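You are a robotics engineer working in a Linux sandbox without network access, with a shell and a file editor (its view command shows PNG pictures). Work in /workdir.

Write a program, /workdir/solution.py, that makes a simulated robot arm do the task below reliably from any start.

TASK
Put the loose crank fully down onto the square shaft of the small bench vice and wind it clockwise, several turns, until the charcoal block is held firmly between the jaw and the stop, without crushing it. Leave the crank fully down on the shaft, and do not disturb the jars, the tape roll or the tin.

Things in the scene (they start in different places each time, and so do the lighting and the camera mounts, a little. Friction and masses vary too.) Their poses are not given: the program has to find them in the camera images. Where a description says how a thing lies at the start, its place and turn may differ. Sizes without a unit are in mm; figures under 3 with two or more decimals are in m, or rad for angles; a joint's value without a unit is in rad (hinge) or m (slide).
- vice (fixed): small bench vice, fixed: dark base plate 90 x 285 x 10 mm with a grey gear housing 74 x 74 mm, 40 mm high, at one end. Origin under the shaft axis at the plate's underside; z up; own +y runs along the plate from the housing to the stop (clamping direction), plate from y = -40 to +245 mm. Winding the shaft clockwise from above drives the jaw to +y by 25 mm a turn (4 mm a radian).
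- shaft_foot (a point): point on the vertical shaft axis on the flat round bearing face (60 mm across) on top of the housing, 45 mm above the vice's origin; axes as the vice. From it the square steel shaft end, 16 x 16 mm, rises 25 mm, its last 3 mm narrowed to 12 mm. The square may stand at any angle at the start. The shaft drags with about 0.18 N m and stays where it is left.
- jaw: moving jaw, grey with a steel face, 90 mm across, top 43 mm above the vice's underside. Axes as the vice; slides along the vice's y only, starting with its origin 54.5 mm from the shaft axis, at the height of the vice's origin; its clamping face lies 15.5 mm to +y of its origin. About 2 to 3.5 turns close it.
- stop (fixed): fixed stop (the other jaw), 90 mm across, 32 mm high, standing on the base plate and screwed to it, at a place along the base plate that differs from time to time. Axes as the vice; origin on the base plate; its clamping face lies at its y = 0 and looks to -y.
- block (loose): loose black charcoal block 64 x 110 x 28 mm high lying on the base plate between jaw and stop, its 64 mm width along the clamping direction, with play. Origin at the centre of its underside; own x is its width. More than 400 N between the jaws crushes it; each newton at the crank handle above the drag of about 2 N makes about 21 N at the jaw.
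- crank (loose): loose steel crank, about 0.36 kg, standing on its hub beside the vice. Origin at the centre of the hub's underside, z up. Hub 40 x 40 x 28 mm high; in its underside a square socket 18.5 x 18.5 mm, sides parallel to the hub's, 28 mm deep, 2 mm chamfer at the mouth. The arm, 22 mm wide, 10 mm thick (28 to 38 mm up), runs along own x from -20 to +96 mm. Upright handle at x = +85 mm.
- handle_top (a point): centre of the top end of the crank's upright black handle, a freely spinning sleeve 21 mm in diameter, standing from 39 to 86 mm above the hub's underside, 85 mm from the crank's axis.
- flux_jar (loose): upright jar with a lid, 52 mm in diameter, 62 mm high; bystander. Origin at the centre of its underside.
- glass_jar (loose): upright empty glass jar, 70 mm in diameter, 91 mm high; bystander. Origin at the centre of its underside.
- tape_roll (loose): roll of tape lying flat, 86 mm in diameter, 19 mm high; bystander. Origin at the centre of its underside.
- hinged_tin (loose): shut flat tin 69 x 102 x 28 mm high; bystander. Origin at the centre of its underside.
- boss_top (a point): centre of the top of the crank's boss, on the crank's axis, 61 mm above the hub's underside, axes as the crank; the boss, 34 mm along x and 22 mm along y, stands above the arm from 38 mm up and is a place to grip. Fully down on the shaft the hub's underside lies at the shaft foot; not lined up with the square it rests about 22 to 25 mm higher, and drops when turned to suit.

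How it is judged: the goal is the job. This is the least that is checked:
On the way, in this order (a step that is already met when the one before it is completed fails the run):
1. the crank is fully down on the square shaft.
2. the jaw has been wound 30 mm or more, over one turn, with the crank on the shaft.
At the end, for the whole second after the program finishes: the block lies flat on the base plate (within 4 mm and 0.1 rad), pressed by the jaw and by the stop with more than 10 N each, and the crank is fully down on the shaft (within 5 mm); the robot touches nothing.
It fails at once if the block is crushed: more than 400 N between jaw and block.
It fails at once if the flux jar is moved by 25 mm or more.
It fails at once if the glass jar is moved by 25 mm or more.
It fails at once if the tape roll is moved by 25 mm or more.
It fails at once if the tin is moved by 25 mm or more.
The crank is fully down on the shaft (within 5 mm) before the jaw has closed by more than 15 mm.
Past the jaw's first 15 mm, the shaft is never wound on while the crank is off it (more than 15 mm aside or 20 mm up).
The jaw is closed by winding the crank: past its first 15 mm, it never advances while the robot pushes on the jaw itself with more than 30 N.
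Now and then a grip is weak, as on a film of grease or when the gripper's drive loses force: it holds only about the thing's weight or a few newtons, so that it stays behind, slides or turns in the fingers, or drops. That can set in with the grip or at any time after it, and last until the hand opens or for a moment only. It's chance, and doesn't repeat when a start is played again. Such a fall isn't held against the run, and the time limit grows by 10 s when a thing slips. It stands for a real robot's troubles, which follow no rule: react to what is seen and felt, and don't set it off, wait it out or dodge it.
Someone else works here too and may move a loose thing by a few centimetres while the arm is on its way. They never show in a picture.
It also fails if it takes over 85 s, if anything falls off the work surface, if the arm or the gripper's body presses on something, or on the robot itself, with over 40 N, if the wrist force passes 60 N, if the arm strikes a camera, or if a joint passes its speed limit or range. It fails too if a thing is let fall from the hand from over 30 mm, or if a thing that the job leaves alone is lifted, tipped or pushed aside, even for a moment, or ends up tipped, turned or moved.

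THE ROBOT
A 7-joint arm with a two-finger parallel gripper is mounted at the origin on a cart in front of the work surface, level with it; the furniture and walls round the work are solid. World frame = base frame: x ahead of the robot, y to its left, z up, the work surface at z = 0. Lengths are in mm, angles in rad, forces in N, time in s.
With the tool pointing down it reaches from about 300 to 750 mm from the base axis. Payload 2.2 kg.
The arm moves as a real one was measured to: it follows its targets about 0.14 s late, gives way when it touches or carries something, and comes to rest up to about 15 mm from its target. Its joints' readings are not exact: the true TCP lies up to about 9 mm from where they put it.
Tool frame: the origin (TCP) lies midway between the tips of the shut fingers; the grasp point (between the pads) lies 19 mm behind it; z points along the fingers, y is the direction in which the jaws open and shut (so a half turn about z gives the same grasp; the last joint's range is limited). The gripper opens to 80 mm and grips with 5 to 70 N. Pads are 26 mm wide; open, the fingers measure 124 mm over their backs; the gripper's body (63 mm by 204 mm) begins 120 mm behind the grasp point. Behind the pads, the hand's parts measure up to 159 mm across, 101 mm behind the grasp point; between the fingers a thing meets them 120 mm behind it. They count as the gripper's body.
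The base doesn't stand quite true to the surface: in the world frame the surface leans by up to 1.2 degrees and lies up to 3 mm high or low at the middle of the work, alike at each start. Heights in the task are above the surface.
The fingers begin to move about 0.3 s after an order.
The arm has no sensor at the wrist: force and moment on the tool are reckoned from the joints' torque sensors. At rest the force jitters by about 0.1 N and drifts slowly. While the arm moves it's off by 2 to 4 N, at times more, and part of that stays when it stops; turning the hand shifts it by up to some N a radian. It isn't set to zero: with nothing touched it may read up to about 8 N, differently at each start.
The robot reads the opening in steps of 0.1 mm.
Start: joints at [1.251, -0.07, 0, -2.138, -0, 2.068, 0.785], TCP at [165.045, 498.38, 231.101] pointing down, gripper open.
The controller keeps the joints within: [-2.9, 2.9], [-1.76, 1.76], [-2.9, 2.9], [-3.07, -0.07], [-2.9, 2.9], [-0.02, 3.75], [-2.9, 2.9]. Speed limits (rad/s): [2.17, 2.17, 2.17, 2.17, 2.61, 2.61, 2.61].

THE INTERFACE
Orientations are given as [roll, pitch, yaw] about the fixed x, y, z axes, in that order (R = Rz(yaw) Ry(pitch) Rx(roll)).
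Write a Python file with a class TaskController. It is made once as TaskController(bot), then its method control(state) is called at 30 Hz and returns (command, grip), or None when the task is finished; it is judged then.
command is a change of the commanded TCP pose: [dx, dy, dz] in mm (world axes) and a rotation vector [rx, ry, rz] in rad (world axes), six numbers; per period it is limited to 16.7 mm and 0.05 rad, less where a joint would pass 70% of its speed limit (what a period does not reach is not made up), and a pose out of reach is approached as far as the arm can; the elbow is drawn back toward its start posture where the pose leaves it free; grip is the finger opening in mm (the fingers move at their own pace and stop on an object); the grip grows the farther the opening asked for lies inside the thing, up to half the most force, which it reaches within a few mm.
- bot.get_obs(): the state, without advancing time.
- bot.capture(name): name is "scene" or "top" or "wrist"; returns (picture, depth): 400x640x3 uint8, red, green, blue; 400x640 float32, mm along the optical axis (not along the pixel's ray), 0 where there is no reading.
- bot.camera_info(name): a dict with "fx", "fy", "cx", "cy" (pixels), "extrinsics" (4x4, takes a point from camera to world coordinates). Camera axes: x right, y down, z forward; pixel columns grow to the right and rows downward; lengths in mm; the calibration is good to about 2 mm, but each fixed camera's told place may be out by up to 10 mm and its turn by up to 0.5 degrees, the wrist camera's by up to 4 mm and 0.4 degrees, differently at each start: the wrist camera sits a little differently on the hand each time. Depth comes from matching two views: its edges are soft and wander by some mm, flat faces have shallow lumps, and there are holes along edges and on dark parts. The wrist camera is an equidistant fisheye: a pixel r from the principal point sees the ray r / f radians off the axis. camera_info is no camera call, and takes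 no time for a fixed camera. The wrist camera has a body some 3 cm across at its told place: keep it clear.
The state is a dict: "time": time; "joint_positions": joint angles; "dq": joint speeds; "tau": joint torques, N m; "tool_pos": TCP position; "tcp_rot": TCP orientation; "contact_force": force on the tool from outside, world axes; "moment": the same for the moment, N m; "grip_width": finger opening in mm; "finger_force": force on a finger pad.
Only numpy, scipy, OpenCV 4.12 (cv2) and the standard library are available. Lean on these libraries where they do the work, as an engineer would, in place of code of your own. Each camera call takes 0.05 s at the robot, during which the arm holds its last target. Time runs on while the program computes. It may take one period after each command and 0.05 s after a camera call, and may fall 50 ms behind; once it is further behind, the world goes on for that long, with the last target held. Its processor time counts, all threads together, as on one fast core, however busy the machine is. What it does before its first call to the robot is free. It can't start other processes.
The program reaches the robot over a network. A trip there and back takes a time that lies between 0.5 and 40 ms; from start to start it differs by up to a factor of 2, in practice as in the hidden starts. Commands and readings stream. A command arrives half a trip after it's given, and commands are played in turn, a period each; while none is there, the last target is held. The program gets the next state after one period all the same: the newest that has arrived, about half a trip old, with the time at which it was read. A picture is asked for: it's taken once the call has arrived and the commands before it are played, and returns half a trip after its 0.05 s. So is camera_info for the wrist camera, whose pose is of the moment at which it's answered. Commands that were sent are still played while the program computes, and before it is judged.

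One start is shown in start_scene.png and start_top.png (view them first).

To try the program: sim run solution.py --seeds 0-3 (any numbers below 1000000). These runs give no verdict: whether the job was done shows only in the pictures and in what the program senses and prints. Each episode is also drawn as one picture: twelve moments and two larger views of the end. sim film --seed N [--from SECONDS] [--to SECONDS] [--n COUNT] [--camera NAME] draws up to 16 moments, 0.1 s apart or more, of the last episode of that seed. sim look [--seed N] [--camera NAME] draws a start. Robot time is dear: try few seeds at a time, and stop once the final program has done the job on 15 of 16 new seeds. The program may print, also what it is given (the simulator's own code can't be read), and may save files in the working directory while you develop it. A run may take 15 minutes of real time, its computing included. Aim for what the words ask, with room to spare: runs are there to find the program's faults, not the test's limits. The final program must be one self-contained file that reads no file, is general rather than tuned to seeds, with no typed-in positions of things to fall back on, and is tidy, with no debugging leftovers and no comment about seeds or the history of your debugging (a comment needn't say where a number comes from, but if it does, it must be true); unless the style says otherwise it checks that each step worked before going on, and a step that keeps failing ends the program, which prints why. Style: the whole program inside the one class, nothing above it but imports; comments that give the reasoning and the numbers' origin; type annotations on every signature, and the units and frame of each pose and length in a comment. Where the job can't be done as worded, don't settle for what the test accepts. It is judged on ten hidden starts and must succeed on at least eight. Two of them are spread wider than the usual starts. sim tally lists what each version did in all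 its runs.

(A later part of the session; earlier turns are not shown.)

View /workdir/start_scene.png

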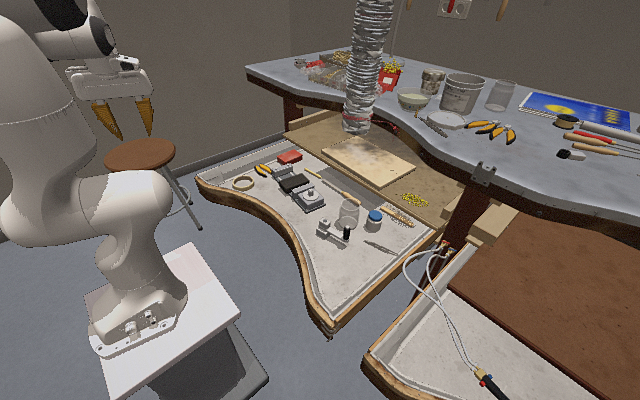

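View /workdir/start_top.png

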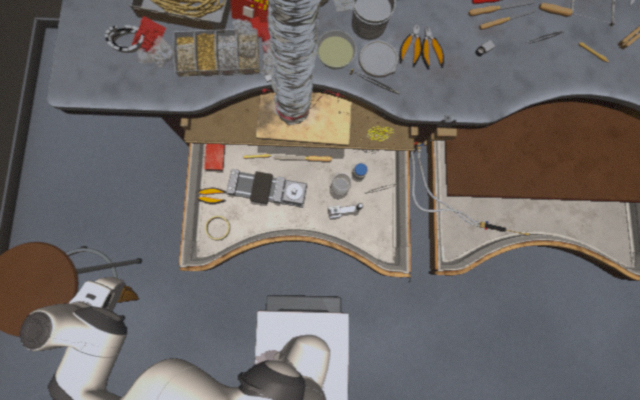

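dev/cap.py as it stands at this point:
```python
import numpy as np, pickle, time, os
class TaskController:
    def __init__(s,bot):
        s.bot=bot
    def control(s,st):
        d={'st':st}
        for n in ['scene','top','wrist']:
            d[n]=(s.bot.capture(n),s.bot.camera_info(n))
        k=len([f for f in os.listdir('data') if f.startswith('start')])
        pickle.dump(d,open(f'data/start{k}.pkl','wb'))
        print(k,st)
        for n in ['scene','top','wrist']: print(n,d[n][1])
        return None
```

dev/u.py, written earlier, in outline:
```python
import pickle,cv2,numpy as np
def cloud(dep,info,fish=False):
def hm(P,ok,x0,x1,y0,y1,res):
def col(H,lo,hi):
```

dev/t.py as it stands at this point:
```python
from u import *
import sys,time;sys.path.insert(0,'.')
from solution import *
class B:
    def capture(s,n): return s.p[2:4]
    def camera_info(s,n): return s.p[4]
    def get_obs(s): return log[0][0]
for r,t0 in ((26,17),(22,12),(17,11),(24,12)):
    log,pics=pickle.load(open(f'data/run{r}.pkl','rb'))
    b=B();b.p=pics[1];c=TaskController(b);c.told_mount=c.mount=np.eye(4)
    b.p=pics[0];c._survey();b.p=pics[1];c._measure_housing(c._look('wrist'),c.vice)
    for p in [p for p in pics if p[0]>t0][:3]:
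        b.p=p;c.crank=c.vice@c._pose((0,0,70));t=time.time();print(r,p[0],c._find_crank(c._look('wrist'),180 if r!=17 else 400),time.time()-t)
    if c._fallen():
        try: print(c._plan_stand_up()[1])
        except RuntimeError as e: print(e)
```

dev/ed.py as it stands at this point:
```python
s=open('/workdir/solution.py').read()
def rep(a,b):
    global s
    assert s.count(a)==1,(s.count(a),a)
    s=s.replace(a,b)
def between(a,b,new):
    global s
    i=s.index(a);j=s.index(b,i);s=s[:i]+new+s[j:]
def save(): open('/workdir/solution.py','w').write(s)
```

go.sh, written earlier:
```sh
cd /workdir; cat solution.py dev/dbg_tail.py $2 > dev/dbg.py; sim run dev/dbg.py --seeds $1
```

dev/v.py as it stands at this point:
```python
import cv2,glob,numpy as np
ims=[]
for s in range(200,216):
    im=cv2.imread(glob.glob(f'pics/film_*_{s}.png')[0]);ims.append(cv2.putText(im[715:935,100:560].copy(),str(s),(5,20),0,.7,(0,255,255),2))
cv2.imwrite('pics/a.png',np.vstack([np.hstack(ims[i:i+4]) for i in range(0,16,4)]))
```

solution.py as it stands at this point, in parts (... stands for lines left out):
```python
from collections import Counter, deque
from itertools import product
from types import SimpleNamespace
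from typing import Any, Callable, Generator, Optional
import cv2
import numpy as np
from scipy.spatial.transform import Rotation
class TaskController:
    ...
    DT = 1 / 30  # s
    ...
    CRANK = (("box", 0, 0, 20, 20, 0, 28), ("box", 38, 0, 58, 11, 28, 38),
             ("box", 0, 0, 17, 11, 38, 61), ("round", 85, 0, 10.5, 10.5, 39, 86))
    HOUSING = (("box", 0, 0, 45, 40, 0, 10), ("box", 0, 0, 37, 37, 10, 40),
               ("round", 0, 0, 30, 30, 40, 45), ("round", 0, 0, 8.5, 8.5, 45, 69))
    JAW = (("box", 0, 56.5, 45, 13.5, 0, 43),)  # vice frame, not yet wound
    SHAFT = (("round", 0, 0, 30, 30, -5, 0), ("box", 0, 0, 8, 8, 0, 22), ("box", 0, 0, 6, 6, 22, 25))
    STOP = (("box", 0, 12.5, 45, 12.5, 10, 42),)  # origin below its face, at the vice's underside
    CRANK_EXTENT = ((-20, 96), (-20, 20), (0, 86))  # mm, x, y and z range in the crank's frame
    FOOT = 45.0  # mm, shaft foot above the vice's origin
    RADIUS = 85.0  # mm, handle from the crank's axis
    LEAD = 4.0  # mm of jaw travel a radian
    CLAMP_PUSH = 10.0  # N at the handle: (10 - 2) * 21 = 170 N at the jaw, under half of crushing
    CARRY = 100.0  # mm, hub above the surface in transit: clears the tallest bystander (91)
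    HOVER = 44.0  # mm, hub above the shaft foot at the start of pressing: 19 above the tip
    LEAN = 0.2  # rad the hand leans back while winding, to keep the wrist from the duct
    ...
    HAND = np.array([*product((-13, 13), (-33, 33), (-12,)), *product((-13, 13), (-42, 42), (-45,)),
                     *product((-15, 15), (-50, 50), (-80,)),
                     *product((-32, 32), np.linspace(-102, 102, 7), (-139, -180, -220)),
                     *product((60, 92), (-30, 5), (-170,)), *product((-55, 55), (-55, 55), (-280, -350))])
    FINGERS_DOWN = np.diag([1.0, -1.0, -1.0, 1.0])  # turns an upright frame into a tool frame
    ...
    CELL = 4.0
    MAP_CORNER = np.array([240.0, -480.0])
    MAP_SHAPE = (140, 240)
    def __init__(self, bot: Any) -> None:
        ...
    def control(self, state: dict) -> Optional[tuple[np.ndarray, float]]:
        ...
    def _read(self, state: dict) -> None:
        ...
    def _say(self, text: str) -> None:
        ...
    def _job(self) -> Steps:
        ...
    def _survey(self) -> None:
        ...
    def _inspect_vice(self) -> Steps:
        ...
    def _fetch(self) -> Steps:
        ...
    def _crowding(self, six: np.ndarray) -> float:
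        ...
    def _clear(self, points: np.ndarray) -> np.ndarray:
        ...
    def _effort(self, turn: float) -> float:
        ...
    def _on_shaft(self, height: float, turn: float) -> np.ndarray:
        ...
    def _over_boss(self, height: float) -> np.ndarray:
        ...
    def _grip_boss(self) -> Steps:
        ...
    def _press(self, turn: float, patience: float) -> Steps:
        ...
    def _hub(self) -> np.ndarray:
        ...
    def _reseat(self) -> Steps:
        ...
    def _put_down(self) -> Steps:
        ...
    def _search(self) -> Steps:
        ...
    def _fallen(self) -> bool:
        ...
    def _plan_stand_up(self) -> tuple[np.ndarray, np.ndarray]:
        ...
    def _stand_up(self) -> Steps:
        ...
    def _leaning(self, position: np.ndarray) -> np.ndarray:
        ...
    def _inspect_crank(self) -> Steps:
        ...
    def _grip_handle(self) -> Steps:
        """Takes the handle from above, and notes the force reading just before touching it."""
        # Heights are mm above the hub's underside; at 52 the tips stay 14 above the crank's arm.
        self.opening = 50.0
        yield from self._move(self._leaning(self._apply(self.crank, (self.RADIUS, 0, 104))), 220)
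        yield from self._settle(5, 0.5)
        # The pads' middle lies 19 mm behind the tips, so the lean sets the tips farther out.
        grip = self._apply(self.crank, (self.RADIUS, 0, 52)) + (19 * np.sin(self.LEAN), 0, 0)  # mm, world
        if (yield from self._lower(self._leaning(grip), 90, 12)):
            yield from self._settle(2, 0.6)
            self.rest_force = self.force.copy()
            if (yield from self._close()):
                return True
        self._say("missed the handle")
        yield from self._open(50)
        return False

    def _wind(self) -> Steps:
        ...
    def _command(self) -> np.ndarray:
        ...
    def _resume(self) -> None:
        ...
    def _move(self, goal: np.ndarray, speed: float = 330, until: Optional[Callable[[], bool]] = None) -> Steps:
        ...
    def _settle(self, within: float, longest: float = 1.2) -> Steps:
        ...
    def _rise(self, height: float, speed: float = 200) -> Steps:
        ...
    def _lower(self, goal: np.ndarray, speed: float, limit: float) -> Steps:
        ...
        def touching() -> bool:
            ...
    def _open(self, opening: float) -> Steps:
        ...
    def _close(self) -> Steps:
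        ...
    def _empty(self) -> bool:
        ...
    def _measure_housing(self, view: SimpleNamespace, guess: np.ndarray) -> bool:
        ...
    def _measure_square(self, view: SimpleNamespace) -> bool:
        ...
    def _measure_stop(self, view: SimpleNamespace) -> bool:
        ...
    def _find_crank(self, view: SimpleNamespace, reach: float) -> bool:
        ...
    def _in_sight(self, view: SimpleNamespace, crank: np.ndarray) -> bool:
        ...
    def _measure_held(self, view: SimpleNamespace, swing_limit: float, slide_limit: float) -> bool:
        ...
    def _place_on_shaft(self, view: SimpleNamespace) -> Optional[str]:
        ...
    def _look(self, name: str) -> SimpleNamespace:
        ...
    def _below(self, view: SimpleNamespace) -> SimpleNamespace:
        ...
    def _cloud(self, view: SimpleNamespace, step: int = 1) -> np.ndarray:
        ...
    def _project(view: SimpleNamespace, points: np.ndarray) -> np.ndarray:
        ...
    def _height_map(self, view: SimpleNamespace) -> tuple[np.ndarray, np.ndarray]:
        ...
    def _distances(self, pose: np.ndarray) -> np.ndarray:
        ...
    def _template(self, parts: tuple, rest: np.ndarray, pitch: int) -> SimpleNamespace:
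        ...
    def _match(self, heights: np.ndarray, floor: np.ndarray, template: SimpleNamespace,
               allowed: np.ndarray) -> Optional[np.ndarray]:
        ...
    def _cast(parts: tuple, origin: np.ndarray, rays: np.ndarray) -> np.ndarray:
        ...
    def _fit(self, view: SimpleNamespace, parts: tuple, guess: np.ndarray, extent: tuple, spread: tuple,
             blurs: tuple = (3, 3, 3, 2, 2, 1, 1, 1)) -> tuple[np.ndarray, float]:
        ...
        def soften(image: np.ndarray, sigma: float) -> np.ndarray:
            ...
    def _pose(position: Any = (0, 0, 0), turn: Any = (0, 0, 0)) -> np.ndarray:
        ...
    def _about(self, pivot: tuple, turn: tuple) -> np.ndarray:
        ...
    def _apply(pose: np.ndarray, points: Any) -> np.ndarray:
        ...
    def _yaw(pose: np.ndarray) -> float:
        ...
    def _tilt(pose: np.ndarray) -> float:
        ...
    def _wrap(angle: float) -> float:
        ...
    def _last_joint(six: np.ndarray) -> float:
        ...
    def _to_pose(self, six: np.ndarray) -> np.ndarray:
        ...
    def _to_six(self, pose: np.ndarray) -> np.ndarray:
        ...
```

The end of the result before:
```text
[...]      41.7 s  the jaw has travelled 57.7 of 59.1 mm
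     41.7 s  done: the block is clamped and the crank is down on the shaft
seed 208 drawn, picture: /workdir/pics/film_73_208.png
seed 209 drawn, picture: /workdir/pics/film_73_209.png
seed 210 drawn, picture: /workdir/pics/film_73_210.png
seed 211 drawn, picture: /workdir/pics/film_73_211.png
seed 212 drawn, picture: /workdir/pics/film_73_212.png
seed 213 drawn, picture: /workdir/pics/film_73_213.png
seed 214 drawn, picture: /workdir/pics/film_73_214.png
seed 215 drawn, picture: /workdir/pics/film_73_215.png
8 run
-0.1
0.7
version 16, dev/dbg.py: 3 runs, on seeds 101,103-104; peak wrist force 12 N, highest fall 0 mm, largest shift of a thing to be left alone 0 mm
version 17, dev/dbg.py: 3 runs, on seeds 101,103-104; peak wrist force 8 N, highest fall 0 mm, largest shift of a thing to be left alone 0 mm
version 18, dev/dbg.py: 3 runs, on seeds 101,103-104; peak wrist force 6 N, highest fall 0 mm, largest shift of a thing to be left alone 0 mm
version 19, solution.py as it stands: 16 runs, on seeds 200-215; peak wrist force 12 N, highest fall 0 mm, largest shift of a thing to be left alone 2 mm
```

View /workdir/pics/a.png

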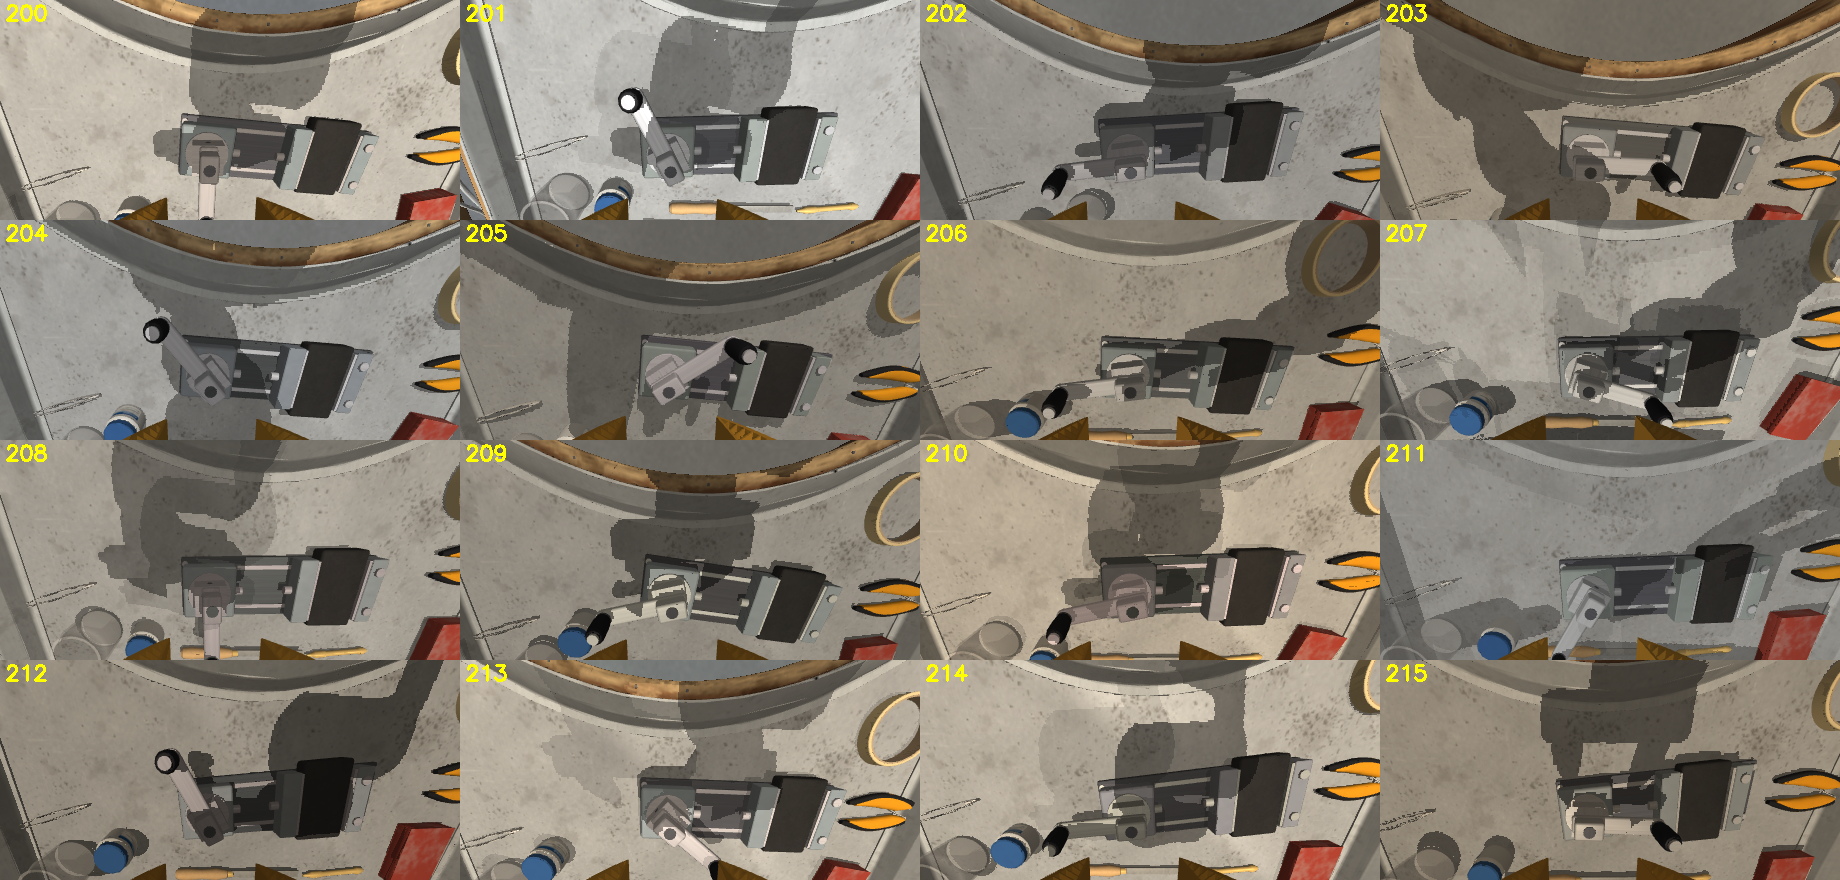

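```bash
cd /workdir; sim tally | grep -E "version 1[2-5]"; for s in $(seq 200 215); do sim look --seed $s --camera top; done | awk '{print $2}' > looks.txt; cat > dev/v.py <<'E'
import cv2,numpy as np
ims=[]
for s,f in zip(range(200,216),open('looks.txt').read().split()):
    im=cv2.imread(f);ims.append(cv2.putText(cv2.resize(im[125:280,170:425],None,fx=1.85,fy=1.85,interpolation=cv2.INTER_CUBIC),str(s),(5,20),0,.7,(0,255,255),2))
cv2.imwrite('pics/a.png',np.vstack([np.hstack(ims[i:i+4]) for i in range(0,16,4)]))
E
python3 dev/v.py
```

View /workdir/pics/a.png

```text
version 12, dev/dbg.py: 3 runs, on seeds 14,16-17; peak wrist force 7 N, highest fall 88 mm, largest shift of a thing to be left alone 0 mm
version 13, dev/dbg.py: 2 runs, on seeds 0-1; peak wrist force 12 N, highest fall 2 mm, largest shift of a thing to be left alone 0 mm
version 14, dev/dbg.py: 2 runs, on seeds 1,4; peak wrist force 16 N, highest fall 2 mm, largest shift of a thing to be left alone 0 mm
version 15, solution.py: 8 runs, on seeds 100-107; peak wrist force 14 N, highest fall 0 mm, largest shift of a thing to be left alone 0 mm
```

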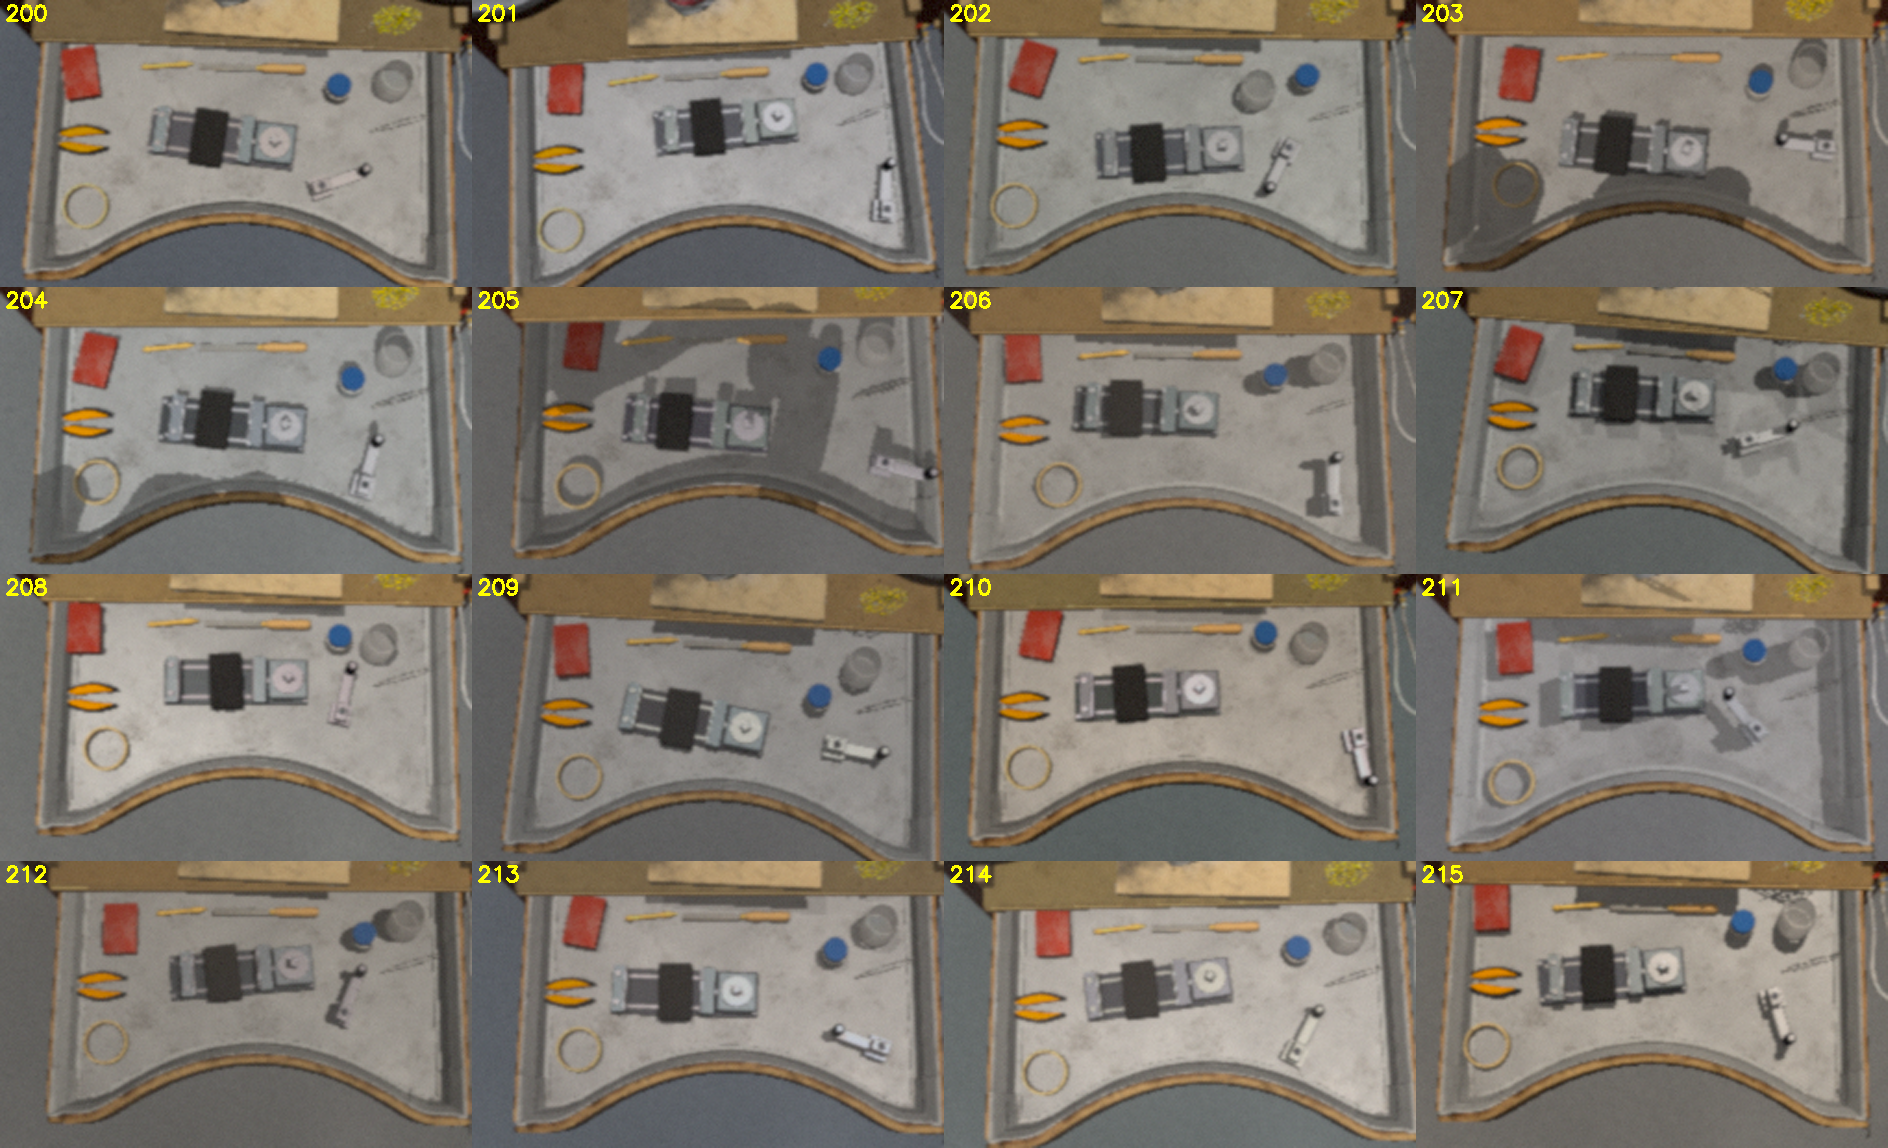

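```bash
cd /workdir; grep -A4 "seed 202: ran" f1.txt; sim film --seed 202 --from 24 --to 29.5 --n 12 --camera wrist; sim film --seed 202 --from 5 --to 16 --n 12 --camera wrist; sim run dev/cap.py --seeds 202-202 | head -1; cat > dev/v.py <<'E'
from u import *
d=pickle.load(open('data/start8.pkl','rb'))
for n in ('top','scene'):
    (im,dep),info=d[n];P=cloud(dep,info)[dep>0]
    q=P[(P[:,0]>560)&(P[:,0]<705)&(P[:,1]>-130)&(P[:,1]<20)&(P[:,2]>66)&(P[:,2]<110)]
    c=np.linalg.lstsq(np.c_[2*q[:,:2],np.ones(len(q))],(q[:,:2]**2).sum(1),rcond=None)[0];print(n,c[:2],np.sqrt(c[2]+c[:2]@c[:2]))
    q=P[(P[:,0]>490)&(P[:,0]<570)&(P[:,1]>-50)&(P[:,1]<60)&(P[:,2]>30)];print(q[np.argsort(q[:,2])[-8:]].mean(0))
E
python3 dev/v.py
```

```text
seed 202: ran (46.92 s, 0.57 s of it while the program computed)
  peaks (forces smoothed over 0.04 s; joint_speed as a share of its limit): {'wrist_N': 11.2, 'joint_speed': 0.51}
  printed:
      3.3 s  shaft at [523. -47.], 67.9 mm to close
     16.6 s  pressed the hub to 0.2 mm above the foot, held up for 1.5 s
picture: /workdir/pics/part_2_202.png
picture: /workdir/pics/part_3_202.png
seed 202: ran (1.47 s)
top [ 641.04355299 -118.33722297] 32.49309266203943
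[532.30417857 -47.35399981  60.88789284]
scene [ 632.17534483 -108.89430415] 30.464735734719678
[515.80348128 -43.32999779  59.22997359]
```

View /workdir/pics/part_2_202.png

View /workdir/pics/part_3_202.png

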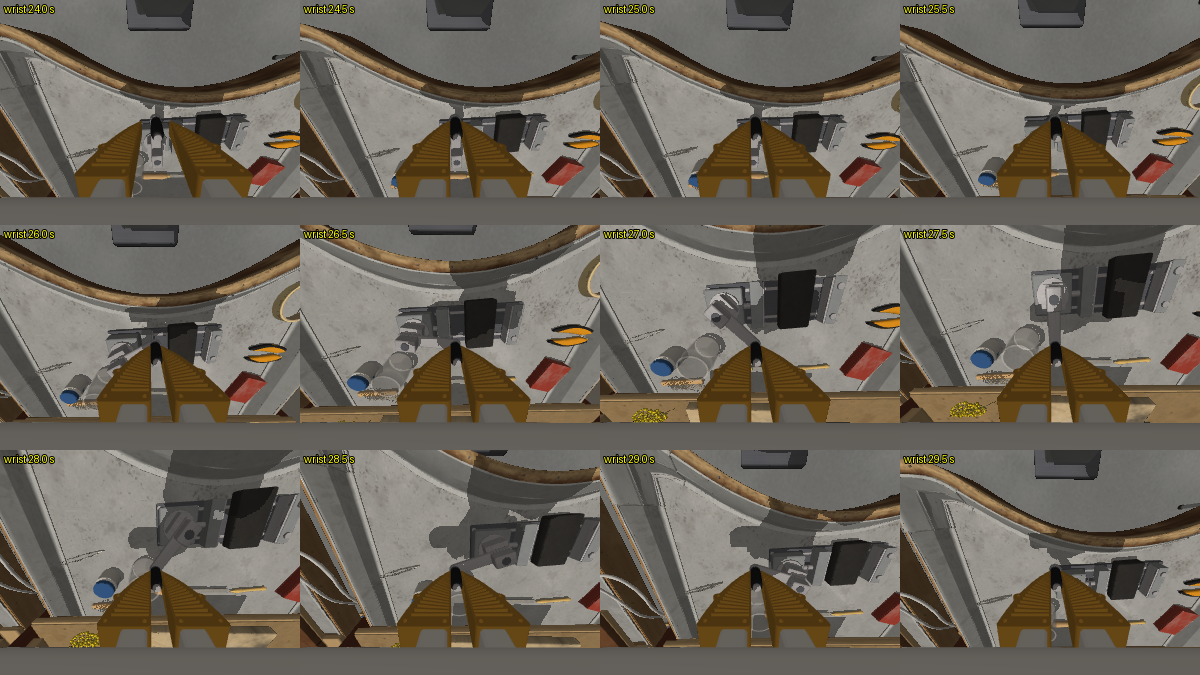

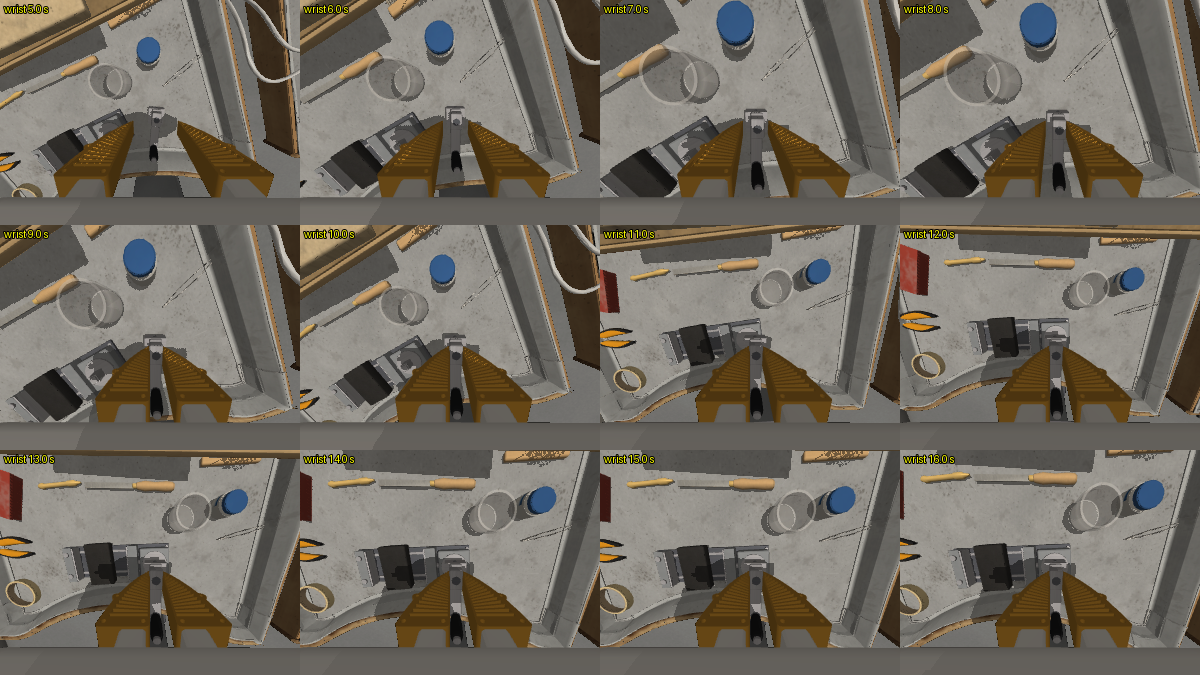

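```bash
cd /workdir; bash dev/go.sh 202-202 | grep -E "seed|log|done"; sim tally | tail -1; cat > dev/t.py <<'E'
from u import *
import sys,glob;sys.path.insert(0,'.')
from solution import *
from scipy.optimize import least_squares
class B:
    def capture(s,n): return s.p[2:4]
    def camera_info(s,n): return s.p[4]
    def get_obs(s): return log[0][0]
np.set_printoptions(precision=1)
log,pics=pickle.load(open(f'data/run{len(glob.glob("data/run*"))-1}.pkl','rb'))
b=B();b.p=pics[1];c=TaskController(b);c.told_mount=c.mount=np.eye(4)
b.p=pics[0];c._survey();v0=c.vice.copy()
for p in pics[1:]:
    b.p=p;v=c._look('wrist');c.vice=v0.copy()
    if p is pics[1]: c.vice=c._match(*c._height_map(v),c.vice_template,c._distances(v0)<30)
    ok=c._measure_housing(c._below(v),c.vice);v0=c.vice.copy()
    P=c._apply(np.linalg.inv(c.vice),c._cloud(v));q=P[(np.hypot(P[:,0]-113,P[:,1]+66)<48)&(P[:,2]>20)&(np.hypot(P[:,0],P[:,1])>90)]
    g=c.vice@c._pose((113,-66,0));g,sh=c._fit(v,(("round",0,0,35,35,0,91),),g,((-35,35),(-35,35),(0,91)),(8,8,.1,.001,.001,.001),(5,5,4,3,2,1,1))
    q=q[q[:,2]>np.percentile(q[:,2],99)-7] if len(q)>50 else q
    if len(q)>30:
        r=least_squares(lambda x:np.hypot(*(q[:,:2]-x[:2]).T)-x[2],[113,-66,33],loss='soft_l1').x
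        print(round(p[0],1),ok,len(q),r,np.hypot(*r[:2]).round(1),q[:,2].max().round(1))
T=np.array([c._apply(np.linalg.inv(c.vice),l[2][:3]) for l in log if 25<l[0]['time']<44]);near=np.hypot(T[:,0]-113,T[:,1]+66)<65
print('TCP height near jar',T[near,2].min(),T[near,2].max(),'closest',np.hypot(T[:,0]-113,T[:,1]+66).min())
E
python3 dev/t.py
```

```text
seed 202: ran (46.36 s, 0.62 s of it while the program computed)
     44.9 s  done: the block is clamped and the crank is down on the shaft
    log 39
seed 202 drawn, picture: /workdir/pics/film_75_202.png
version 20, dev/dbg.py: 1 runs, on seeds 202; peak wrist force 11 N, highest fall 0 mm, largest shift of a thing to be left alone 2 mm
3.2 True 750 [105.3 -72.8  29.9] 128.0 93.1
4.9 True 1758 [106.  -74.2  30.1] 129.4 92.2
6.1 True 2612 [106.6 -73.5  29.9] 129.5 92.4
9.3 True 3548 [106.  -73.5  29.9] 129.0 93.0
11.9 True 1377 [106.3 -71.9  29.9] 128.4 92.4
20.6 True 407 [103.2 -75.7  31.8] 128.0 92.8
44.9 True 457 [104.2 -76.   31.4] 129.0 93.4
TCP height near jar 93.66227957323511 96.46055704176116 closest 42.282647571130646
```

```bash
cd /workdir; cat > dev/e12.py <<'E'
from ed import *
rep("        # Heights are mm above the hub's underside; at 52 the tips stay 14 above the crank's arm.\n",
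"        # Heights are mm above the hub's underside. At 60 the pads cover the handle's top 26 mm, and\n        # the tips circle 105 mm above the tray, so over the glass jar (91) if that stands close.\n")
rep("(self.RADIUS, 0, 52)","(self.RADIUS, 0, 60)")
save()
E
python3 dev/e12.py; sim run solution.py --seeds 300-307 > f3.txt; grep -vE "is on the shaft|printed|jaw has travelled -|shaft at|drawn" f3.txt; sim tally | tail -1
```

```text
seed 300: ran (47.2 s, 0.56 s of it while the program computed)
  peaks (forces smoothed over 0.04 s; joint_speed as a share of its limit): {'wrist_N': 10.04, 'joint_speed': 0.5}; upsets: ['crank was moved 15 mm at 3.5 s']
     15.8 s  pressed the hub to 0.2 mm above the foot, held up for 0.0 s
     41.3 s  clamped with 10.1 N at the handle after 79.4 mm
     45.8 s  the jaw has travelled 77.9 of 78.4 mm
     45.8 s  done: the block is clamped and the crank is down on the shaft
seed 301: ran (50.3 s, 1.02 s of it while the program computed)
  peaks (forces smoothed over 0.04 s; joint_speed as a share of its limit): {'wrist_N': 10.46, 'joint_speed': 0.5}; upsets: ['crank was moved 23 mm at 4.4 s']
     19.2 s  pressed the hub to 0.5 mm above the foot, held up for 0.1 s
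     44.6 s  clamped with 10.2 N at the handle after 76.7 mm
     48.9 s  the jaw has travelled 74.9 of 76.0 mm
     48.9 s  done: the block is clamped and the crank is down on the shaft
seed 302: ran (47.68 s, 0.72 s of it while the program computed)
  peaks (forces smoothed over 0.04 s; joint_speed as a share of its limit): {'wrist_N': 10.87, 'joint_speed': 0.51}; upsets: ['crank was moved 35 mm at 4.3 s']
     18.3 s  pressed the hub to 0.2 mm above the foot, held up for 0.1 s
     41.4 s  clamped with 10.1 N at the handle after 62.2 mm
     46.2 s  the jaw has travelled 61.0 of 61.7 mm
     46.2 s  done: the block is clamped and the crank is down on the shaft
seed 303: ran (42.83 s, 0.61 s of it while the program computed)
  peaks (forces smoothed over 0.04 s; joint_speed as a share of its limit): {'wrist_N': 10.51, 'joint_speed': 0.51}
     15.1 s  pressed the hub to 0.3 mm above the foot, held up for 0.0 s
     37.4 s  clamped with 10.1 N at the handle after 59.0 mm
     41.4 s  the jaw has travelled 58.3 of 58.4 mm
     41.4 s  done: the block is clamped and the crank is down on the shaft
seed 304: ran (53.01 s, 0.63 s of it while the program computed)
  peaks (forces smoothed over 0.04 s; joint_speed as a share of its limit): {'wrist_N': 11.66, 'joint_speed': 0.51}
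     18.2 s  pressed the hub to 15.4 mm above the foot, held up for 2.5 s
     22.3 s  pressed the hub to 0.2 mm above the foot, held up for 0.1 s
     46.6 s  clamped with 10.0 N at the handle after 74.7 mm
     51.5 s  the jaw has travelled 73.0 of 74.4 mm
     51.5 s  done: the block is clamped and the crank is down on the shaft
seed 305: ran (47.92 s, 0.66 s of it while the program computed)
  peaks (forces smoothed over 0.04 s; joint_speed as a share of its limit): {'wrist_N': 10.8, 'joint_speed': 0.51}; upsets: ['crank was moved 32 mm at 3.4 s']
     17.5 s  pressed the hub to 0.3 mm above the foot, held up for 0.1 s
     42.2 s  clamped with 10.2 N at the handle after 73.8 mm
     46.5 s  the jaw has travelled 72.3 of 72.4 mm
     46.5 s  done: the block is clamped and the crank is down on the shaft
seed 306: ran (51.09 s, 0.73 s of it while the program computed)
  peaks (forces smoothed over 0.04 s; joint_speed as a share of its limit): {'wrist_N': 11.3, 'joint_speed': 0.52}; upsets: ['crank was moved 31 mm at 2.3 s']
     18.5 s  pressed the hub to 0.0 mm above the foot, held up for 0.1 s
     44.7 s  clamped with 10.0 N at the handle after 82.2 mm
     49.7 s  the jaw has travelled 80.8 of 81.1 mm
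     49.7 s  done: the block is clamped and the crank is down on the shaft
seed 307: ran (45.58 s, 0.64 s of it while the program computed)
  peaks (forces smoothed over 0.04 s; joint_speed as a share of its limit): {'wrist_N': 11.74, 'joint_speed': 0.51}
     16.6 s  pressed the hub to 0.3 mm above the foot, held up for 0.2 s
     39.9 s  clamped with 10.2 N at the handle after 60.0 mm
     44.1 s  the jaw has travelled 58.7 of 59.5 mm
     44.1 s  done: the block is clamped and the crank is down on the shaft
8 run
version 21, solution.py as it stands: 8 runs, on seeds 300-307; peak wrist force 12 N, highest fall 0 mm, largest shift of a thing to be left alone 0 mm
```

```bash
cd /workdir; sim run solution.py --seeds 308-315 > f4.txt; grep -vE "is on the shaft|printed|jaw has travelled -|shaft at|drawn" f4.txt; sim tally | tail -1; cat f3.txt f4.txt | grep "is on the shaft" | awk '{print $9}' | sort -n | sed -n '1p;$p'; cat > dev/v.py <<'E'
import cv2,glob,numpy as np
ims=[]
for s in range(300,316):
    im=cv2.imread(glob.glob(f'pics/film_*_{s}.png')[0]);ims.append(cv2.putText(im[715:935,100:560].copy(),str(s),(5,20),0,.7,(0,255,255),2))
cv2.imwrite('pics/a.png',np.vstack([np.hstack(ims[i:i+4]) for i in range(0,16,4)]))
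E
python3 dev/v.py; sim run solution.py --seeds 202-202 | grep -E "seed|peaks|done|giving"; sim tally | tail -1
python3 - <<'E'
import ast
t=ast.parse(open('/workdir/solution.py').read());print([type(n).__name__ for n in t.body])
print('unannotated:',[f.name for f in ast.walk(t) if isinstance(f,ast.FunctionDef) and (f.returns is None or any(a.annotation is None for a in f.args.args if a.arg!='self'))])
E
```

View /workdir/pics/a.png

```text
seed 308: ran (53.71 s, 0.84 s of it while the program computed)
  peaks (forces smoothed over 0.04 s; joint_speed as a share of its limit): {'wrist_N': 11.27, 'joint_speed': 0.51}; upsets: ['crank was moved 21 mm at 2.2 s']
     20.2 s  pressed the hub to 12.7 mm above the foot, held up for 2.5 s
     24.7 s  pressed the hub to -0.1 mm above the foot, held up for 0.1 s
     47.7 s  clamped with 10.3 N at the handle after 58.4 mm
     52.3 s  the jaw has travelled 57.1 of 58.0 mm
     52.3 s  done: the block is clamped and the crank is down on the shaft
seed 309: ran (47.87 s, 0.68 s of it while the program computed)
  peaks (forces smoothed over 0.04 s; joint_speed as a share of its limit): {'wrist_N': 9.81, 'joint_speed': 0.51}
     16.4 s  pressed the hub to 0.2 mm above the foot, held up for 0.1 s
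     42.4 s  clamped with 10.0 N at the handle after 73.4 mm
     46.4 s  the jaw has travelled 72.3 of 73.1 mm
     46.4 s  done: the block is clamped and the crank is down on the shaft
seed 310: ran (44.84 s, 0.62 s of it while the program computed)
  peaks (forces smoothed over 0.04 s; joint_speed as a share of its limit): {'wrist_N': 10.41, 'joint_speed': 0.5}
     16.5 s  pressed the hub to -0.1 mm above the foot, held up for 0.0 s
     39.2 s  clamped with 10.2 N at the handle after 63.5 mm
     43.4 s  the jaw has travelled 61.9 of 62.4 mm
     43.4 s  done: the block is clamped and the crank is down on the shaft
seed 311: ran (49.01 s, 0.62 s of it while the program computed)
  peaks (forces smoothed over 0.04 s; joint_speed as a share of its limit): {'wrist_N': 12.01, 'joint_speed': 0.58}
     18.1 s  pressed the hub to -0.1 mm above the foot, held up for 0.5 s
     42.9 s  clamped with 10.2 N at the handle after 78.5 mm
     47.6 s  the jaw has travelled 76.8 of 77.2 mm
     47.6 s  done: the block is clamped and the crank is down on the shaft
seed 312: ran (45.44 s, 0.58 s of it while the program computed)
  peaks (forces smoothed over 0.04 s; joint_speed as a share of its limit): {'wrist_N': 10.36, 'joint_speed': 0.56}; upsets: ['crank was moved 31 mm at 3.5 s']
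     16.1 s  pressed the hub to 0.3 mm above the foot, held up for 0.0 s
     39.8 s  clamped with 10.1 N at the handle after 63.9 mm
     44.0 s  the jaw has travelled 62.4 of 62.4 mm
     44.0 s  done: the block is clamped and the crank is down on the shaft
seed 313: ran (48.37 s, 0.68 s of it while the program computed)
  peaks (forces smoothed over 0.04 s; joint_speed as a share of its limit): {'wrist_N': 10.5, 'joint_speed': 0.51}; upsets: ['crank was moved 16 mm at 1.8 s']
     17.5 s  pressed the hub to 0.4 mm above the foot, held up for 0.1 s
     41.9 s  clamped with 10.1 N at the handle after 65.1 mm
     46.9 s  the jaw has travelled 63.6 of 64.2 mm
     46.9 s  done: the block is clamped and the crank is down on the shaft
seed 314: ran (44.4 s, 0.68 s of it while the program computed)
  peaks (forces smoothed over 0.04 s; joint_speed as a share of its limit): {'wrist_N': 12.64, 'joint_speed': 0.51}; upsets: ['crank was moved 18 mm at 2.1 s']
     15.3 s  pressed the hub to 0.2 mm above the foot, held up for 0.1 s
     38.1 s  clamped with 10.4 N at the handle after 64.0 mm
     43.0 s  the jaw has travelled 62.9 of 63.7 mm
     43.0 s  done: the block is clamped and the crank is down on the shaft
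seed 315: ran (45.41 s, 0.62 s of it while the program computed)
  peaks (forces smoothed over 0.04 s; joint_speed as a share of its limit): {'wrist_N': 11.91, 'joint_speed': 0.6}
     15.4 s  pressed the hub to 0.3 mm above the foot, held up for 0.1 s
     39.6 s  clamped with 10.4 N at the handle after 75.7 mm
     44.0 s  the jaw has travelled 74.7 of 75.3 mm
     44.0 s  done: the block is clamped and the crank is down on the shaft
8 run
version 21, solution.py as it stands: 16 runs, on seeds 300-315; peak wrist force 13 N, highest fall 0 mm, largest shift of a thing to be left alone 0 mm
-0.0
0.6
seed 202: ran (46.08 s, 0.57 s of it while the program computed)
  peaks (forces smoothed over 0.04 s; joint_speed as a share of its limit): {'wrist_N': 10.76, 'joint_speed': 0.52}
     44.6 s  done: the block is clamped and the crank is down on the shaft
seed 202 drawn, picture: /workdir/pics/film_92_202.png
version 21, solution.py as it stands: 17 runs, on seeds 202,300-315; peak wrist force 13 N, highest fall 0 mm, largest shift of a thing to be left alone 2 mm
['ImportFrom', 'ImportFrom', 'ImportFrom', 'ImportFrom', 'Import', 'Import', 'ImportFrom', 'ClassDef']
unannotated: []
```

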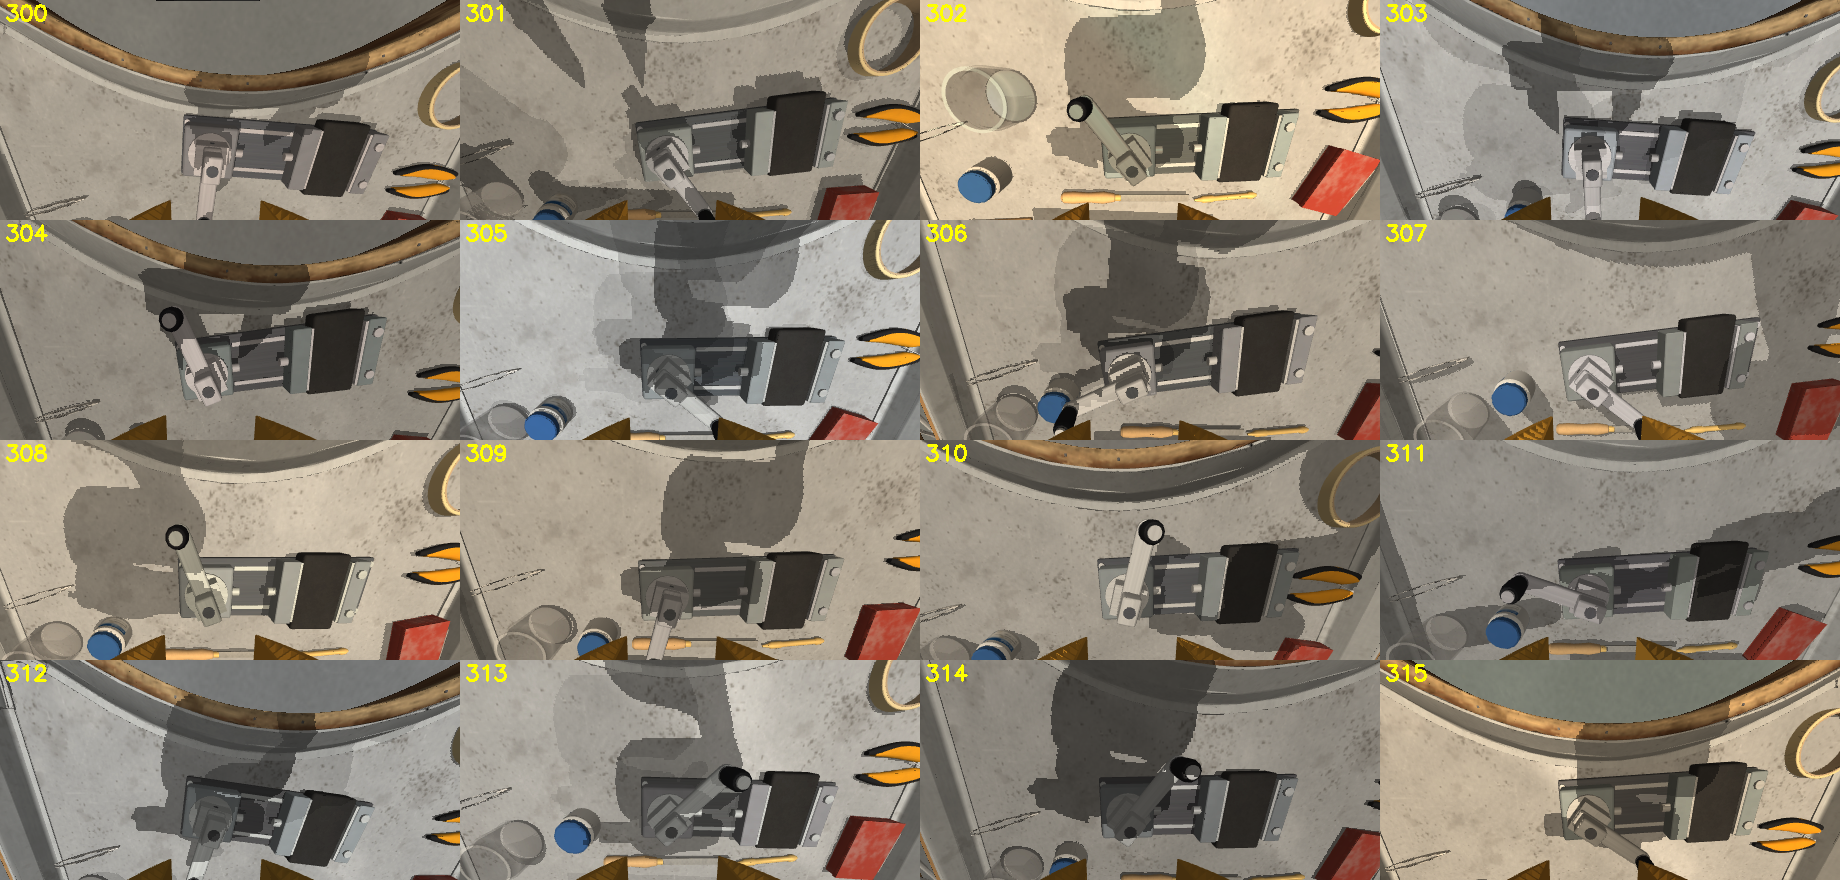

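```bash
cd /workdir && sim tally 2>&1 | tail -60; python3 -m py_compile solution.py && wc -l solution.py
```

```text
versions 1-9: 22 runs
version 10, dev/dbg.py: 6 runs, on seeds 8-13; peak wrist force 13 N, highest fall 0 mm, largest shift of a thing to be left alone 0 mm
version 11, dev/dbg.py: 6 runs, on seeds 14-19; peak wrist force 10 N, highest fall 83 mm, largest shift of a thing to be left alone 0 mm
version 12, dev/dbg.py: 3 runs, on seeds 14,16-17; peak wrist force 7 N, highest fall 88 mm, largest shift of a thing to be left alone 0 mm
version 13, dev/dbg.py: 2 runs, on seeds 0-1; peak wrist force 12 N, highest fall 2 mm, largest shift of a thing to be left alone 0 mm
version 14, dev/dbg.py: 2 runs, on seeds 1,4; peak wrist force 16 N, highest fall 2 mm, largest shift of a thing to be left alone 0 mm
version 15, solution.py: 8 runs, on seeds 100-107; peak wrist force 14 N, highest fall 0 mm, largest shift of a thing to be left alone 0 mm
version 16, dev/dbg.py: 3 runs, on seeds 101,103-104; peak wrist force 12 N, highest fall 0 mm, largest shift of a thing to be left alone 0 mm
version 17, dev/dbg.py: 3 runs, on seeds 101,103-104; peak wrist force 8 N, highest fall 0 mm, largest shift of a thing to be left alone 0 mm
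version 18, dev/dbg.py: 3 runs, on seeds 101,103-104; peak wrist force 6 N, highest fall 0 mm, largest shift of a thing to be left alone 0 mm
version 19, solution.py: 16 runs, on seeds 200-215; peak wrist force 12 N, highest fall 0 mm, largest shift of a thing to be left alone 2 mm
version 20, dev/dbg.py: 1 runs, on seeds 202; peak wrist force 11 N, highest fall 0 mm, largest shift of a thing to be left alone 2 mm
version 21, solution.py as it stands: 17 runs, on seeds 202,300-315; peak wrist force 13 N, highest fall 0 mm, largest shift of a thing to be left alone 2 mm
1039 solution.py
```

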